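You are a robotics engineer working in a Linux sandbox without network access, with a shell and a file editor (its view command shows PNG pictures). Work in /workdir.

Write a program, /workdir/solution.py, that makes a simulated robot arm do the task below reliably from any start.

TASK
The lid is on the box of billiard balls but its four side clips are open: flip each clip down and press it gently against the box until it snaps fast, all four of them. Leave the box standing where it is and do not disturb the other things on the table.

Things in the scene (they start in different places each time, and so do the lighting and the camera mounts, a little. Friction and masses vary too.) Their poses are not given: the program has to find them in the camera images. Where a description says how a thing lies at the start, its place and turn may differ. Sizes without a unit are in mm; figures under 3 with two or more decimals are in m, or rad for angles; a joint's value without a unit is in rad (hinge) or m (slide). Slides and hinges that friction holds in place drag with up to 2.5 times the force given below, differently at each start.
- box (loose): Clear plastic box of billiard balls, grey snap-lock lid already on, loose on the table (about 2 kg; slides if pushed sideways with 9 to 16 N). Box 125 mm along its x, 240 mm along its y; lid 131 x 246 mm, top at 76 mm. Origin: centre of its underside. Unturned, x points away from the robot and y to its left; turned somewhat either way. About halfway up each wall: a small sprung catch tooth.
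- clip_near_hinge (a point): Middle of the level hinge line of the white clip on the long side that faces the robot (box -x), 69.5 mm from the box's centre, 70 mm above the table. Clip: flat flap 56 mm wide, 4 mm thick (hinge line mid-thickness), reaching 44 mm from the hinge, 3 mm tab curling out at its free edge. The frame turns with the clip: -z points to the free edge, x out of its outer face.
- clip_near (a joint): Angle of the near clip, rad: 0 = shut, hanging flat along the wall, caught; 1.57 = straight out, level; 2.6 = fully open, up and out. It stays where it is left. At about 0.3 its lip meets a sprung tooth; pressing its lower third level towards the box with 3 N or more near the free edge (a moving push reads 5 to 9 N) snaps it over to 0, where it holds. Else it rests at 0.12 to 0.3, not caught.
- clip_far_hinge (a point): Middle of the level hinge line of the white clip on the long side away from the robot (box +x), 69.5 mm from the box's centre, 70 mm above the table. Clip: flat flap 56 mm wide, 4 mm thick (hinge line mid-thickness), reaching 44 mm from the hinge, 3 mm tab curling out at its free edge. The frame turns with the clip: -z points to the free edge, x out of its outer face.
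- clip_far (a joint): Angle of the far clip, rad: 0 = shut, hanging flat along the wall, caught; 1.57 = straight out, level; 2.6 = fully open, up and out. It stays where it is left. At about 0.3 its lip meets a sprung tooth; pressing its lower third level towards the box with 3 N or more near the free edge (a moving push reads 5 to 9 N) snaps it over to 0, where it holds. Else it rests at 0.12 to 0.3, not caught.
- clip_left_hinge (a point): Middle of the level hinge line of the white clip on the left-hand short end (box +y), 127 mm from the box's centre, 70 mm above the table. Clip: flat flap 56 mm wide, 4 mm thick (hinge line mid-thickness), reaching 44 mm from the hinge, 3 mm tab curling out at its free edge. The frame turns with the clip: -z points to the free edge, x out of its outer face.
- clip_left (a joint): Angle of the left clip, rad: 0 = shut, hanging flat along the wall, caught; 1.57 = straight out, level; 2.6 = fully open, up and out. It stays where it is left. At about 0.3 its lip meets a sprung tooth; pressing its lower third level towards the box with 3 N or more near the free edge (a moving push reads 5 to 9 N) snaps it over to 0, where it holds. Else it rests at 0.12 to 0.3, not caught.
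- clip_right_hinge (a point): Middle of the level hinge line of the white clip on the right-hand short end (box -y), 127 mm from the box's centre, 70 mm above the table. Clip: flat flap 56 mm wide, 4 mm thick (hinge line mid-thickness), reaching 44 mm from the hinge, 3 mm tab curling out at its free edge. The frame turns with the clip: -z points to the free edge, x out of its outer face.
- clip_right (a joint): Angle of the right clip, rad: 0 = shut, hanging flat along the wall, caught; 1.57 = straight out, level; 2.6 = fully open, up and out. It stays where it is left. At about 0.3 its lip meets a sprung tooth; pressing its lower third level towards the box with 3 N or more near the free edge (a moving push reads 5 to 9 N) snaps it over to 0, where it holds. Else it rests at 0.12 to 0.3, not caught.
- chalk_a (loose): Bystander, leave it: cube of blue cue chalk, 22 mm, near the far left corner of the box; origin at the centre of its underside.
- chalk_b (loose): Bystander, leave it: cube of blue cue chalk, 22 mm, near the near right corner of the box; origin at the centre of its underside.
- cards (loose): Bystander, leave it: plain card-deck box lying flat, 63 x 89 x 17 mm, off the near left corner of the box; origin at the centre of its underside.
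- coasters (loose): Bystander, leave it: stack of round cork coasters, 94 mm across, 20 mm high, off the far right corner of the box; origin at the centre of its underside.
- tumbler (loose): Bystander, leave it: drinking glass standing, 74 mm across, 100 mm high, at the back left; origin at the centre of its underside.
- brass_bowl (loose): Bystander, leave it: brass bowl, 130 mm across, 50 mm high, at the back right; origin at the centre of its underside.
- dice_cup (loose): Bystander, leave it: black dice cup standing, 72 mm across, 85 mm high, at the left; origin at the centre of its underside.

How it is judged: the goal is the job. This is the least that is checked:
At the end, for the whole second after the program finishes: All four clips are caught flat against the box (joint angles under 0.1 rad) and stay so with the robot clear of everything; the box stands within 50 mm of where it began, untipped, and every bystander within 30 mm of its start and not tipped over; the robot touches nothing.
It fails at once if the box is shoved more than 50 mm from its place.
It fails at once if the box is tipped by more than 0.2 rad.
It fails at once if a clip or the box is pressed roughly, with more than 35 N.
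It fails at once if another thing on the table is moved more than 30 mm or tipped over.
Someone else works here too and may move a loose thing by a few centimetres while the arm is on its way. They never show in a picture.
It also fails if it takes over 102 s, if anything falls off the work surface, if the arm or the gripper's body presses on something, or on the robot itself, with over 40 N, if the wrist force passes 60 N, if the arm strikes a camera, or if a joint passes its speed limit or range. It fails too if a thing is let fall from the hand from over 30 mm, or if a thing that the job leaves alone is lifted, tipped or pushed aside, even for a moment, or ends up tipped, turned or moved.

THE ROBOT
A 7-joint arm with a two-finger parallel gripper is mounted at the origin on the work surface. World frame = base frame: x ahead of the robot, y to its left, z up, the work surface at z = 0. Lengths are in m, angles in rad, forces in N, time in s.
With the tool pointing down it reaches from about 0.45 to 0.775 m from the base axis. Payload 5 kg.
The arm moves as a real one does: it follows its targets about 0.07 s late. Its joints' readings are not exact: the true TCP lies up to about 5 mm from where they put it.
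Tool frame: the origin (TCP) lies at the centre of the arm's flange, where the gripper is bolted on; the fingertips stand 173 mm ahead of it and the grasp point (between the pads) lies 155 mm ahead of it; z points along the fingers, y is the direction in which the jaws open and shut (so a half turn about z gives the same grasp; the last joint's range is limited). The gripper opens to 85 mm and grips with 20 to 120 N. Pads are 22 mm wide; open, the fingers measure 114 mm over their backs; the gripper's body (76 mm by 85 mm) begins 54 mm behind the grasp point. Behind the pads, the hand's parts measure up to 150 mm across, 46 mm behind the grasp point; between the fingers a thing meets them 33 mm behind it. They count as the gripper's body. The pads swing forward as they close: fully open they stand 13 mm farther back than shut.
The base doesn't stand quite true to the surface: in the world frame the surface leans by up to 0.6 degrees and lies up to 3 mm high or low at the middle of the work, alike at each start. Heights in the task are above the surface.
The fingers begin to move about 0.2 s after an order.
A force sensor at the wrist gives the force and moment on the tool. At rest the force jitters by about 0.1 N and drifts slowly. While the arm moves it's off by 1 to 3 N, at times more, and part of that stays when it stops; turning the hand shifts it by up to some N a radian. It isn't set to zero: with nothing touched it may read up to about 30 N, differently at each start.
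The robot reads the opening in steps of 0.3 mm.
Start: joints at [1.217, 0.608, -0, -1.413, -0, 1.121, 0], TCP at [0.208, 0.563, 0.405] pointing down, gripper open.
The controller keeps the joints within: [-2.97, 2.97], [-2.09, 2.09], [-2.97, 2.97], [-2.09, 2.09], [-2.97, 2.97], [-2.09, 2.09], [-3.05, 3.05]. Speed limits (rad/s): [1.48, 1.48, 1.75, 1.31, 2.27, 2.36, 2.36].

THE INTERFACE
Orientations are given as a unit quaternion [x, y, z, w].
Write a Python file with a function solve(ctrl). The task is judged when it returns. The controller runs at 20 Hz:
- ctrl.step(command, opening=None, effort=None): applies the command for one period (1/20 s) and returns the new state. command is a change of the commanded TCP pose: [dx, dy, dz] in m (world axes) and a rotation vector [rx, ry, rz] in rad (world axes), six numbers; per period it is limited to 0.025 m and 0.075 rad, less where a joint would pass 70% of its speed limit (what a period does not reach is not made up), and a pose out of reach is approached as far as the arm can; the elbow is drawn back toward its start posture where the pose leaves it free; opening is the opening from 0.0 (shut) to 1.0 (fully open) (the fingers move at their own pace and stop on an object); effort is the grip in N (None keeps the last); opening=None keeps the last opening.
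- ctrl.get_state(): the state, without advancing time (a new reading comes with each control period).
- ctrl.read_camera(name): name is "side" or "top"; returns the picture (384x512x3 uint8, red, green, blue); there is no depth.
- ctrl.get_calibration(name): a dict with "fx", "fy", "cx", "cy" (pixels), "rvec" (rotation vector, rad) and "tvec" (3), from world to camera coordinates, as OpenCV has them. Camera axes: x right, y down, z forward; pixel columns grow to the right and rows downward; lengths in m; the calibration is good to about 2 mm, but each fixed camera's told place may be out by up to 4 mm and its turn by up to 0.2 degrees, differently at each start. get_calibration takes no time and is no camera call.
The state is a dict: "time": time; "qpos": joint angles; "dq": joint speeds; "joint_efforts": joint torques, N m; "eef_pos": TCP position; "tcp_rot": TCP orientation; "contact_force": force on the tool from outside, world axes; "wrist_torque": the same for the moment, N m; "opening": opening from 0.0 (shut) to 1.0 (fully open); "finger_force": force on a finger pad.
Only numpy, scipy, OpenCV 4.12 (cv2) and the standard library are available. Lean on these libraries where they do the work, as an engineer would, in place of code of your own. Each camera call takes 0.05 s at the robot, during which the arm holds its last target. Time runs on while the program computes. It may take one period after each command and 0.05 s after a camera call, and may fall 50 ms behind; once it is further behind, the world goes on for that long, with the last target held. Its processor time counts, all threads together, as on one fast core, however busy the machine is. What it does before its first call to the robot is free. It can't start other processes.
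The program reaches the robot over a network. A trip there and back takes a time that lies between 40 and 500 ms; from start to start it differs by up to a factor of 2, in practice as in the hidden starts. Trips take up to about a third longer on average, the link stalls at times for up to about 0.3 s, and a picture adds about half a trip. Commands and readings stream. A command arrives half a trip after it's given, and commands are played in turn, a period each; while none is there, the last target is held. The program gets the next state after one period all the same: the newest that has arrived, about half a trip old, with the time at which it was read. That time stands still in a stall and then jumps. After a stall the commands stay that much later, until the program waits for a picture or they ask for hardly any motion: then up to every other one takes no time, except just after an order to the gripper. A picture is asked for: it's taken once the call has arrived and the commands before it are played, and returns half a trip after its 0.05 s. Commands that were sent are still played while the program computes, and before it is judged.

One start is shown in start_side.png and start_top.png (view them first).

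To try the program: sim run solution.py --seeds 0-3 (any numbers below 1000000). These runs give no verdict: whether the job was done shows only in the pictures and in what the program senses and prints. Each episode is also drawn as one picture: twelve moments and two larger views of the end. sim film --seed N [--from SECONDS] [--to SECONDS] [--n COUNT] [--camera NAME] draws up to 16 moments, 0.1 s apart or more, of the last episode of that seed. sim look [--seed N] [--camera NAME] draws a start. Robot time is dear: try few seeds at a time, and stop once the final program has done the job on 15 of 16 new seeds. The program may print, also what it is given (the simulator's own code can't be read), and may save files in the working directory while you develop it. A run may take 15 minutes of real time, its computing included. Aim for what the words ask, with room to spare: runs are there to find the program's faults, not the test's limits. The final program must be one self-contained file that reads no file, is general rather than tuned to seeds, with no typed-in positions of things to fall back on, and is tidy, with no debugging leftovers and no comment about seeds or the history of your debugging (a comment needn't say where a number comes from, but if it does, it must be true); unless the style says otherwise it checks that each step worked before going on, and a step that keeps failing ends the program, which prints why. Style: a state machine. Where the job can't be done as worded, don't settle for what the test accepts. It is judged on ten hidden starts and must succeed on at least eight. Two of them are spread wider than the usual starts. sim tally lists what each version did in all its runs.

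View /workdir/start_side.png

View /workdir/start_top.png

```bash
cd /workdir; ls -la; sim --help; sim run --help; sim look --help; sim film --help; nproc; python3 -c "import cv2,scipy,numpy;print(cv2.__version__,scipy.__version__,numpy.__version__)"
```

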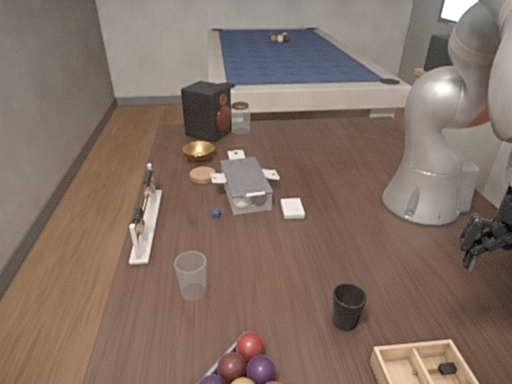

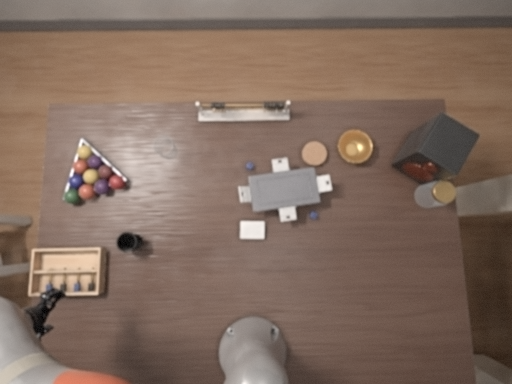

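```text
total 508
drwxr-xr-x  3 agent agent   4096 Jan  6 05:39 .
drwxr-xr-x 23 root  root    4096 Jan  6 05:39 ..
drwxr-xr-x  2 agent agent   4096 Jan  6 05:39 pics
-rw-r--r--  1 agent agent 271527 Jan  1  1970 start_side.png
-rw-r--r--  1 agent agent 232488 Jan  1  1970 start_top.png
usage: sim [-h] {run,look,film,tally} ...

positional arguments:
  {run,look,film,tally}

options:
  -h, --help            show this help message and exit
usage: sim run [-h] [--seeds SEEDS] [--film] program

positional arguments:
  program

options:
  -h, --help     show this help message and exit
  --seeds SEEDS
  --film
usage: sim look [-h] [--seed SEED] [--camera CAMERA]

options:
  -h, --help       show this help message and exit
  --seed SEED
  --camera CAMERA
usage: sim film [-h] [--seed SEED] [--from START] [--to STOP] [--n N]
                [--camera CAMERA]

options:
  -h, --help       show this help message and exit
  --seed SEED
  --from START
  --to STOP
  --n N
  --camera CAMERA
4
4.12.0 1.16.1 2.3.5
```

```bash
cd /workdir; for s in 1 2 3; do sim look --seed $s; done; ls pics; sim tally
cat > probe.py <<'E'
import numpy as np, cv2, pickle, os, time
def solve(ctrl):
    d={}
    s=ctrl.get_state(); print(s)
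    for c in ("top","side"):
        d[c]=ctrl.read_camera(c); d[c+"_cal"]=ctrl.get_calibration(c); print(d[c+"_cal"])
        print(ctrl.get_state()['time'])
    d['top2']=ctrl.read_camera('top')
    for i in range(6): print(ctrl.step([0]*6)['time'],end=' ')
    os.makedirs('/workdir/data',exist_ok=True)
    pickle.dump(d,open('/workdir/data/s_%d.pkl'%(time.time()*1000),'wb'))
E
sim run probe.py --seeds 0-1; ls data
```

```text
picture: /workdir/pics/look_1.png
picture: /workdir/pics/look_2.png
picture: /workdir/pics/look_3.png
look_1.png
look_2.png
look_3.png
no runs yet
seed 0: ran (3.58 s)
  peaks (forces smoothed over 0.04 s; joint_speed as a share of its limit): {'wrist_N': 0.02, 'joint_speed': 0.0}
  printed:
    {'time': 0.0, 'qpos': array([ 1.21699710e+00,  6.07798618e-01,  5.57786040e-06, -1.41319858e+00,
            1.15144625e-07,  1.12059252e+00,  5.46619930e-06]), 'dq': array([-0.00158194, -0.00062723, -0.00130119,  0.00025964,  0.00060558,
            0.00262104,  0.00030605]), 'joint_efforts': array([-1.87525134e-03, -5.79430417e+01, -5.52664101e-01,  2.39834338e+01,
           -6.64969613e-01, -1.97403062e-02,  1.73906805e-02]), 'eef_pos': array([0.20787267, 0.5628296 , 0.40472243]), 'tcp_rot': array([ 8.20507492e-01,  5.71635771e-01,  2.64204815e-07, -2.18830909e-06]), 'contact_force': array([  4.44659014,   8.51489315, -14.26043913]), 'wrist_torque': array([ 0.20875866, -0.26017266, -0.09185264]), 'finger_force': 0.0, 'opening': 1.0014754098360654}
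    {'fx': 321.7918280005916, 'fy': 321.7918280005916, 'cx': 260.3904082912972, 'cy': 186.1130393830362, 'rvec': array([ 2.13921756, -2.14993818,  0.18167477]), 'tvec': array([-0.02857731,  0.58019586,  1.11841583])}
    0.4
    {'fx': 369.1199681419239, 'fy': 369.1199681419239, 'cx': 255.4085075564438, 'cy': 194.82447866179015, 'rvec': array([ 0.10618467,  2.67422001, -1.52598255]), 'tvec': array([0.5783974 , 0.05694252, 1.20404804])}
    1.0417
    1.65 1.6833 1.7333 1.8167 1.8667 1.8833 
seed 1: ran (3.16 s)
  peaks (forces smoothed over 0.04 s; joint_speed as a share of its limit): {'wrist_N': 0.02, 'joint_speed': 0.0}
  printed:
    {'time': 0.0, 'qpos': array([ 1.21700059e+00,  6.07801817e-01,  7.10325000e-07, -1.41320206e+00,
            1.10111187e-06,  1.12060175e+00, -1.43263626e-06]), 'dq': array([-1.34915498e-03, -3.60318149e-05,  1.73595559e-03,  1.63679023e-03,
            8.05409493e-04,  1.41269744e-03,  7.62119179e-04]), 'joint_efforts': array([ 6.65210510e-04, -5.79241383e+01, -5.43576524e-01,  2.40059362e+01,
           -6.48130661e-01, -1.24800575e-02,  1.70947034e-02]), 'eef_pos': array([0.20787201, 0.56282765, 0.40471926]), 'tcp_rot': array([ 8.20505788e-01,  5.71638218e-01, -5.72009583e-06,  3.13379712e-06]), 'contact_force': array([ 1.25931888, -8.13992175, -3.67785215]), 'wrist_torque': array([-0.08719652,  0.024352  , -0.09766409]), 'finger_force': 0.0, 'opening': 1.0014754098360654}
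    {'fx': 321.7918280005916, 'fy': 321.7918280005916, 'cx': 260.3904082912972, 'cy': 186.1130393830362, 'rvec': array([ 2.11742334, -2.15901748,  0.18654761]), 'tvec': array([-0.00770846,  0.57877935,  1.13837864])}
    0.3083
    {'fx': 369.1199681419239, 'fy': 369.1199681419239, 'cx': 255.4085075564438, 'cy': 194.82447866179015, 'rvec': array([ 0.16917265,  2.69451176, -1.52412617]), 'tvec': array([0.57442388, 0.02462115, 1.22593059])}
    0.7917
    1.325 1.375 1.4417 1.4667 1.5417 1.5917 
seed 0 drawn, picture: /workdir/pics/film_2_0.png
seed 1 drawn, picture: /workdir/pics/film_2_1.png
2 run
s_1799214012915.pkl
s_1799214014006.pkl
```

View /workdir/pics/look_1.png

View /workdir/pics/look_2.png

View /workdir/pics/film_2_0.png

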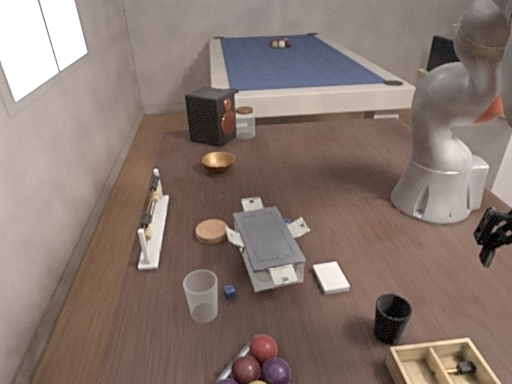

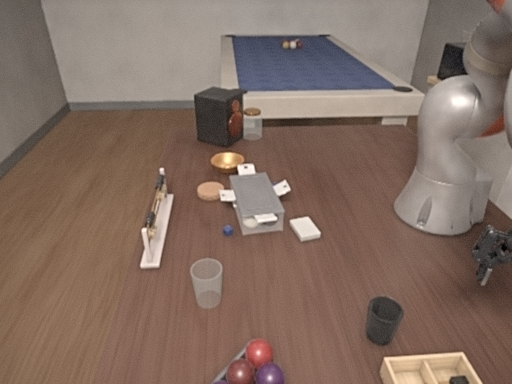

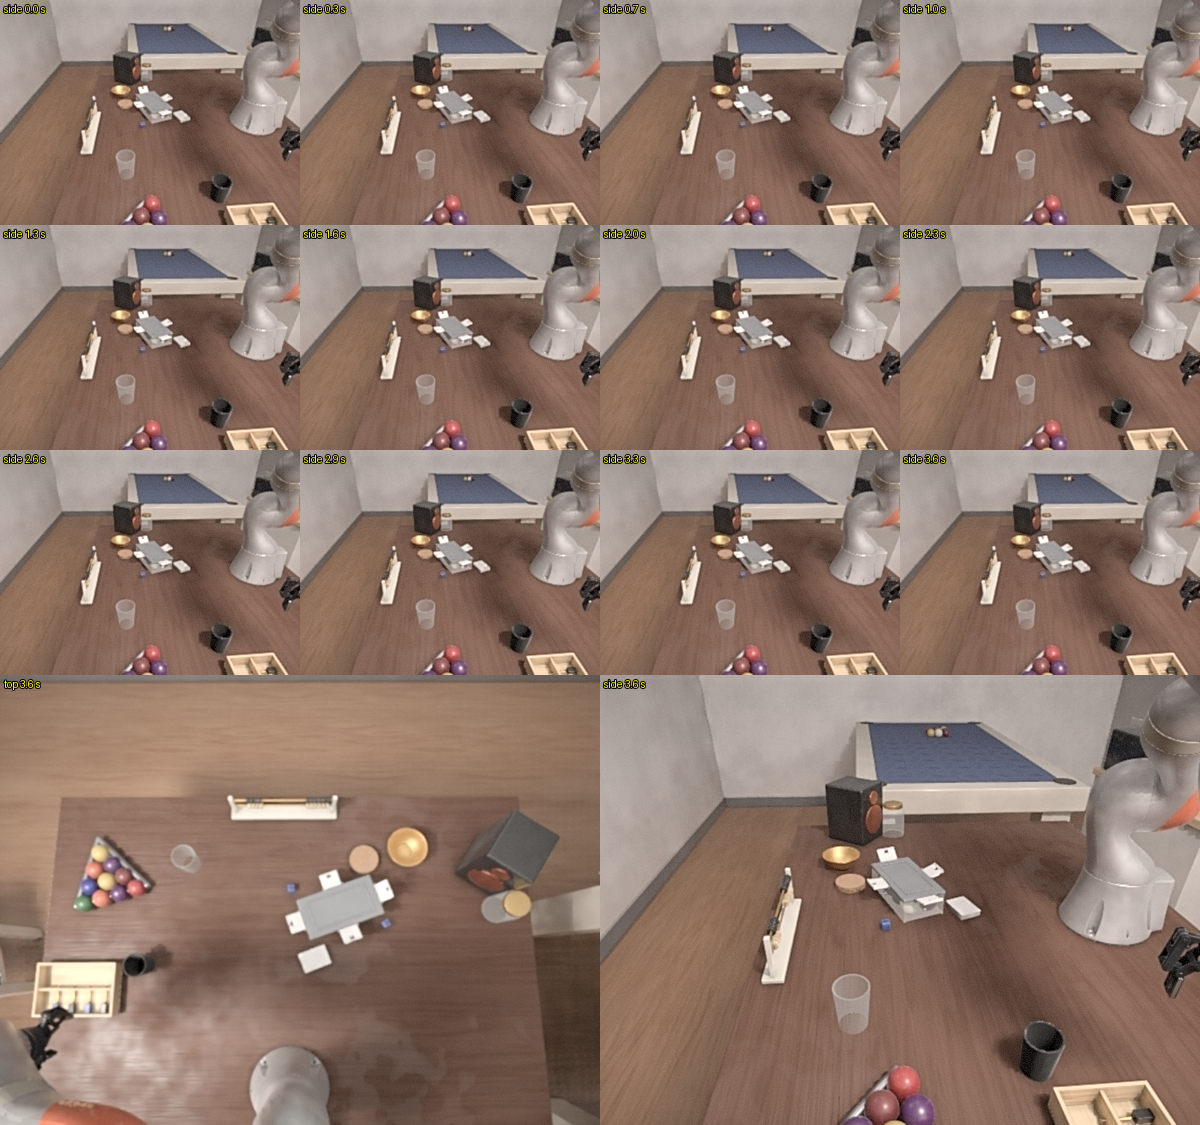

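```bash
cd /workdir; mkdir -p looks; for s in $(seq 0 23); do for c in top side; do p=$(sim look --seed $s --camera $c | awk '{print $2}'); cp $p looks/${c}_$s.png; done; done
python3 -c "
import cv2,numpy as np
ims=[cv2.resize(cv2.imread(f'looks/top_{s}.png')[90:270,150:390],None,fx=1.6,fy=1.6,interpolation=cv2.INTER_CUBIC) for s in range(24)]
cv2.imwrite('pics/m.png',np.vstack([np.hstack(ims[i*4:i*4+4]) for i in range(6)]))
import pickle,glob
o=[]
for f in sorted(glob.glob('data/*.pkl')):
    d=pickle.load(open(f,'rb'))
    r=[]
    for c in ('top','side'):
        k=d[c+'_cal'];R=cv2.Rodrigues(k['rvec'])[0];print(-R.T@k['tvec'])
    print(np.abs(d['top'].astype(int)-d['top2']).mean())
a=cv2.imread('looks/top_0.png')[140:230,230:350];b=cv2.imread('looks/side_0.png')[130:220,200:320]
c=cv2.imread('looks/top_1.png')[140:230,170:290];d=cv2.imread('looks/side_1.png')[195:300,200:340]
f=lambda x:cv2.resize(x,(800,600),interpolation=cv2.INTER_CUBIC)
cv2.imwrite('pics/z.png',np.vstack([np.hstack([f(a),f(b)]),np.hstack([f(c),f(d)])]))
"
```

View /workdir/pics/m.png

View /workdir/pics/z.png

```text
[ 0.38237908 -0.00768555  1.21847366]
[0.67838755 0.96567583 0.66387902]
1.4602203369140625
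[ 0.39734133 -0.01770817  1.19586962]
[0.67883285 0.95101113 0.64983188]
1.5440131293402777
```

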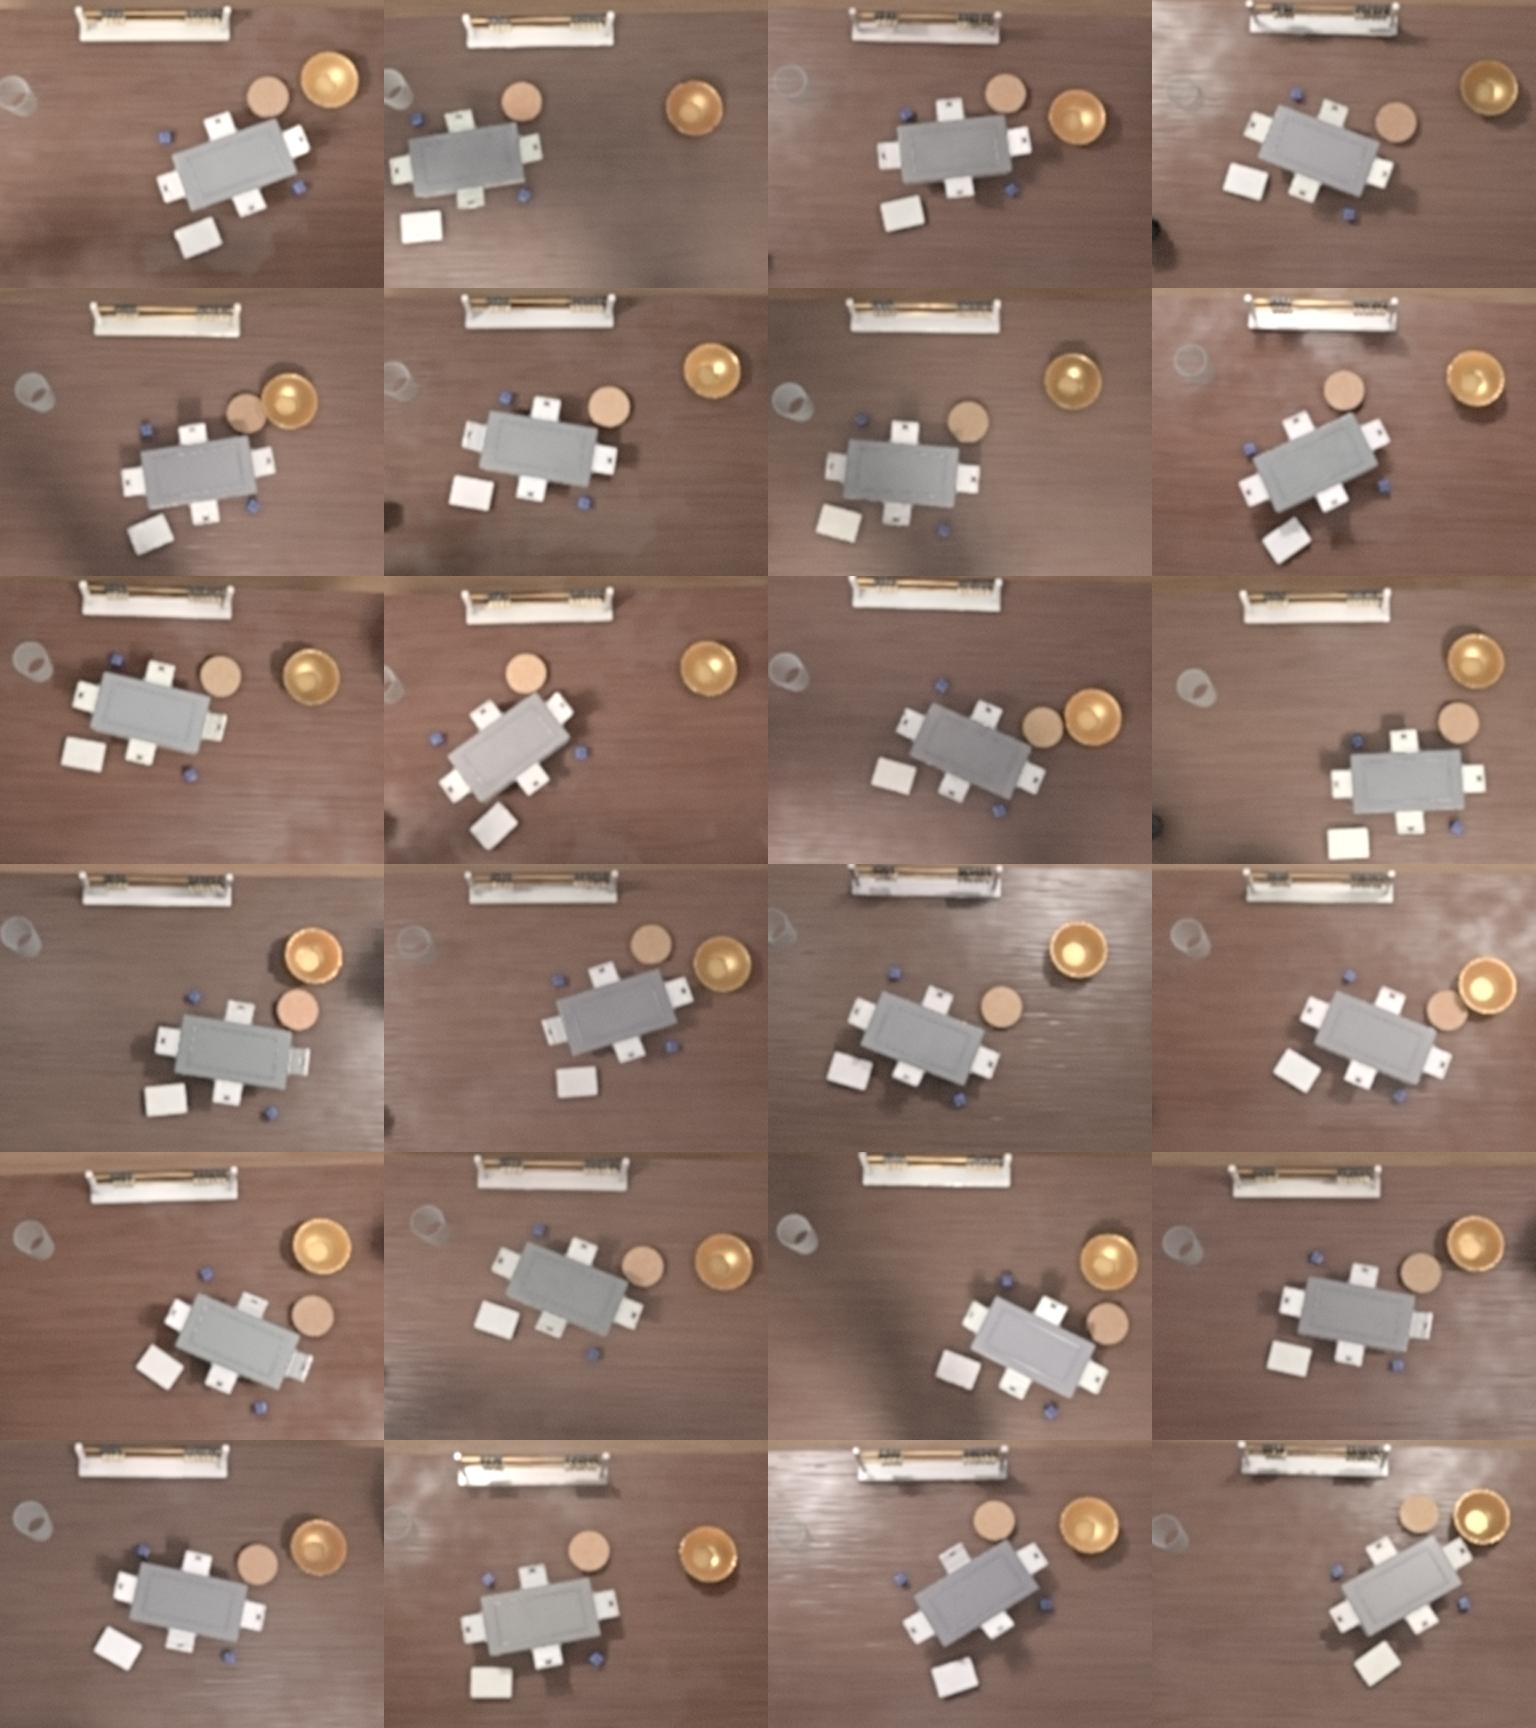

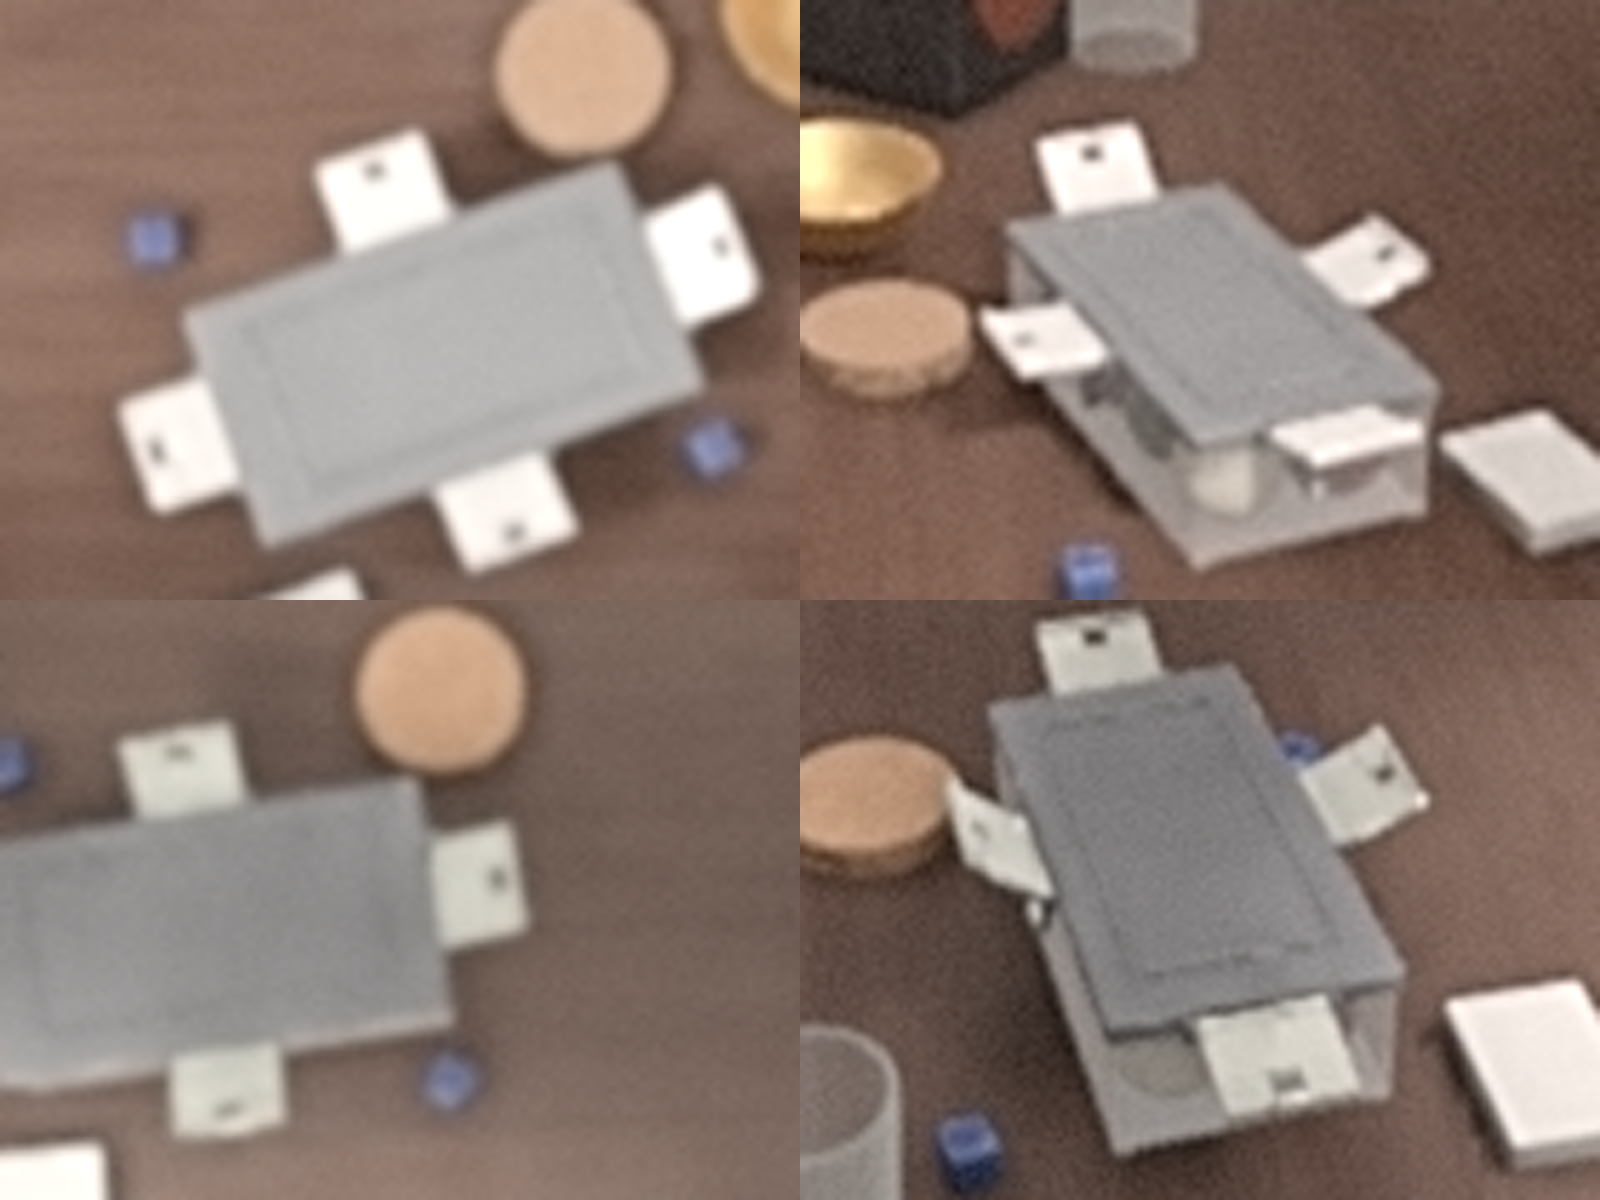

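```bash
cd /workdir; cat > probe.py <<'E'
import json, numpy as np
def solve(ctrl):
    print("CAL",json.dumps({c:{k:np.asarray(v).tolist() for k,v in ctrl.get_calibration(c).items()} for c in ("top","side")}))
E
sim run probe.py --seeds 0-23 > cal.txt; grep -c CAL cal.txt; head -5 cal.txt; tail -3 cal.txt
```

```text
24
seed 0: ran (1.3 s)
  peaks (forces smoothed over 0.04 s; joint_speed as a share of its limit): {'wrist_N': 0.02, 'joint_speed': 0.0}
  printed:
    CAL {"top": {"fx": 321.7918280005916, "fy": 321.7918280005916, "cx": 260.3904082912972, "cy": 186.1130393830362, "rvec": [2.139217562990141, -2.149938182205258, 0.18167477098700266], "tvec": [-0.028577306576013612, 0.5801958576489137, 1.1184158328779858]}, "side": {"fx": 369.1199681419239, "fy": 369.1199681419239, "cx": 255.4085075564438, "cy": 194.82447866179015, "rvec": [0.10618466829646156, 2.6742200099483058, -1.5259825522722665], "tvec": [0.5783974024717276, 0.05694252365261269, 1.204048037018825]}}
seed 1: ran (1.3 s)
  printed:
    CAL {"top": {"fx": 321.7918280005916, "fy": 321.7918280005916, "cx": 260.3904082912972, "cy": 186.1130393830362, "rvec": [2.183681111803578, -2.141905831114814, 0.16418973466660888], "tvec": [-0.03593195859060322, 0.5616277660603941, 1.1667566215921383]}, "side": {"fx": 369.1199681419239, "fy": 369.1199681419239, "cx": 255.4085075564438, "cy": 194.82447866179015, "rvec": [0.16568414253654573, 2.7112653913976774, -1.4710955163690034], "tvec": [0.5493959389906509, 0.010169695497307252, 1.2240400596519652]}}
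24 run
```

```bash
cd /workdir; cut -c1-200 cal.txt | head -40; python3 -c "
import pickle,glob,cv2,numpy as np
for f in sorted(glob.glob('data/*.pkl')):
    d=pickle.load(open(f,'rb'))
    print([round(np.abs(d['top'][...,::-1].astype(int)-cv2.imread(f'looks/top_{s}.png')).mean(),1) for s in range(24)])
"
```

```text
seed 0: ran (1.3 s)
  peaks (forces smoothed over 0.04 s; joint_speed as a share of its limit): {'wrist_N': 0.02, 'joint_speed': 0.0}
  printed:
    CAL {"top": {"fx": 321.7918280005916, "fy": 321.7918280005916, "cx": 260.3904082912972, "cy": 186.1130393830362, "rvec": [2.139217562990141, -2.149938182205258, 0.18167477098700266], "tvec": [-0.0
seed 1: ran (1.3 s)
  peaks (forces smoothed over 0.04 s; joint_speed as a share of its limit): {'wrist_N': 0.02, 'joint_speed': 0.0}
  printed:
    CAL {"top": {"fx": 321.7918280005916, "fy": 321.7918280005916, "cx": 260.3904082912972, "cy": 186.1130393830362, "rvec": [2.117423336964545, -2.1590174762308423, 0.18654760786812905], "tvec": [-0.
seed 2: ran (1.3 s)
  peaks (forces smoothed over 0.04 s; joint_speed as a share of its limit): {'wrist_N': 0.02, 'joint_speed': 0.0}
  printed:
    CAL {"top": {"fx": 321.7918280005916, "fy": 321.7918280005916, "cx": 260.3904082912972, "cy": 186.1130393830362, "rvec": [2.1730164797416016, -2.1346198323794585, 0.211512758666769], "tvec": [-0.0
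seed 3: ran (1.3 s)
  peaks (forces smoothed over 0.04 s; joint_speed as a share of its limit): {'wrist_N': 0.02, 'joint_speed': 0.0}
  printed:
    CAL {"top": {"fx": 321.7918280005916, "fy": 321.7918280005916, "cx": 260.3904082912972, "cy": 186.1130393830362, "rvec": [2.178065105267127, -2.1281213874696236, 0.14057435144928887], "tvec": [-0.
seed 4: ran (1.3 s)
  peaks (forces smoothed over 0.04 s; joint_speed as a share of its limit): {'wrist_N': 0.02, 'joint_speed': 0.0}
  printed:
    CAL {"top": {"fx": 321.7918280005916, "fy": 321.7918280005916, "cx": 260.3904082912972, "cy": 186.1130393830362, "rvec": [2.14481742400767, -2.1175720778508436, 0.17354116222484164], "tvec": [-0.0
seed 5: ran (1.3 s)
  peaks (forces smoothed over 0.04 s; joint_speed as a share of its limit): {'wrist_N': 0.02, 'joint_speed': 0.0}
  printed:
    CAL {"top": {"fx": 321.7918280005916, "fy": 321.7918280005916, "cx": 260.3904082912972, "cy": 186.1130393830362, "rvec": [2.140351548279781, -2.167710638590191, 0.19409263300170626], "tvec": [-0.0
seed 6: ran (1.3 s)
  peaks (forces smoothed over 0.04 s; joint_speed as a share of its limit): {'wrist_N': 0.02, 'joint_speed': 0.0}
  printed:
    CAL {"top": {"fx": 321.7918280005916, "fy": 321.7918280005916, "cx": 260.3904082912972, "cy": 186.1130393830362, "rvec": [2.1669596096744526, -2.1396571838569645, 0.16270710266934368], "tvec": [-0
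seed 7: ran (1.3 s)
  peaks (forces smoothed over 0.04 s; joint_speed as a share of its limit): {'wrist_N': 0.02, 'joint_speed': 0.0}
  printed:
    CAL {"top": {"fx": 321.7918280005916, "fy": 321.7918280005916, "cx": 260.3904082912972, "cy": 186.1130393830362, "rvec": [2.160980357869642, -2.1005937016721554, 0.17394446124871857], "tvec": [-0.
seed 8: ran (1.3 s)
  peaks (forces smoothed over 0.04 s; joint_speed as a share of its limit): {'wrist_N': 0.02, 'joint_speed': 0.0}
  printed:
    CAL {"top": {"fx": 321.7918280005916, "fy": 321.7918280005916, "cx": 260.3904082912972, "cy": 186.1130393830362, "rvec": [2.1932680872718304, -2.1365778534378004, 0.19030454622518272], "tvec": [-0
seed 9: ran (1.3 s)
  peaks (forces smoothed over 0.04 s; joint_speed as a share of its limit): {'wrist_N': 0.02, 'joint_speed': 0.0}
  printed:
    CAL {"top": {"fx": 321.7918280005916, "fy": 321.7918280005916, "cx": 260.3904082912972, "cy": 186.1130393830362, "rvec": [2.112945962340462, -2.167074460366066, 0.19011900996301492], "tvec": [-0.0
[np.float64(28.5), np.float64(1.5), np.float64(37.4), np.float64(36.8), np.float64(36.1), np.float64(29.5), np.float64(27.9), np.float64(36.2), np.float64(45.0), np.float64(28.3), np.float64(25.8), np.float64(40.7), np.float64(39.1), np.float64(32.0), np.float64(41.2), np.float64(37.6), np.float64(37.0), np.float64(31.4), np.float64(31.4), np.float64(37.7), np.float64(40.9), np.float64(36.9), np.float64(34.8), np.float64(38.9)]
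[np.float64(1.5), np.float64(28.5), np.float64(25.9), np.float64(26.1), np.float64(34.7), np.float64(19.4), np.float64(33.5), np.float64(25.8), np.float64(43.6), np.float64(19.6), np.float64(23.4), np.float64(40.6), np.float64(34.1), np.float64(25.1), np.float64(31.3), np.float64(30.4), np.float64(33.0), np.float64(21.7), np.float64(34.4), np.float64(33.9), np.float64(38.4), np.float64(27.0), np.float64(24.4), np.float64(29.3)]
```

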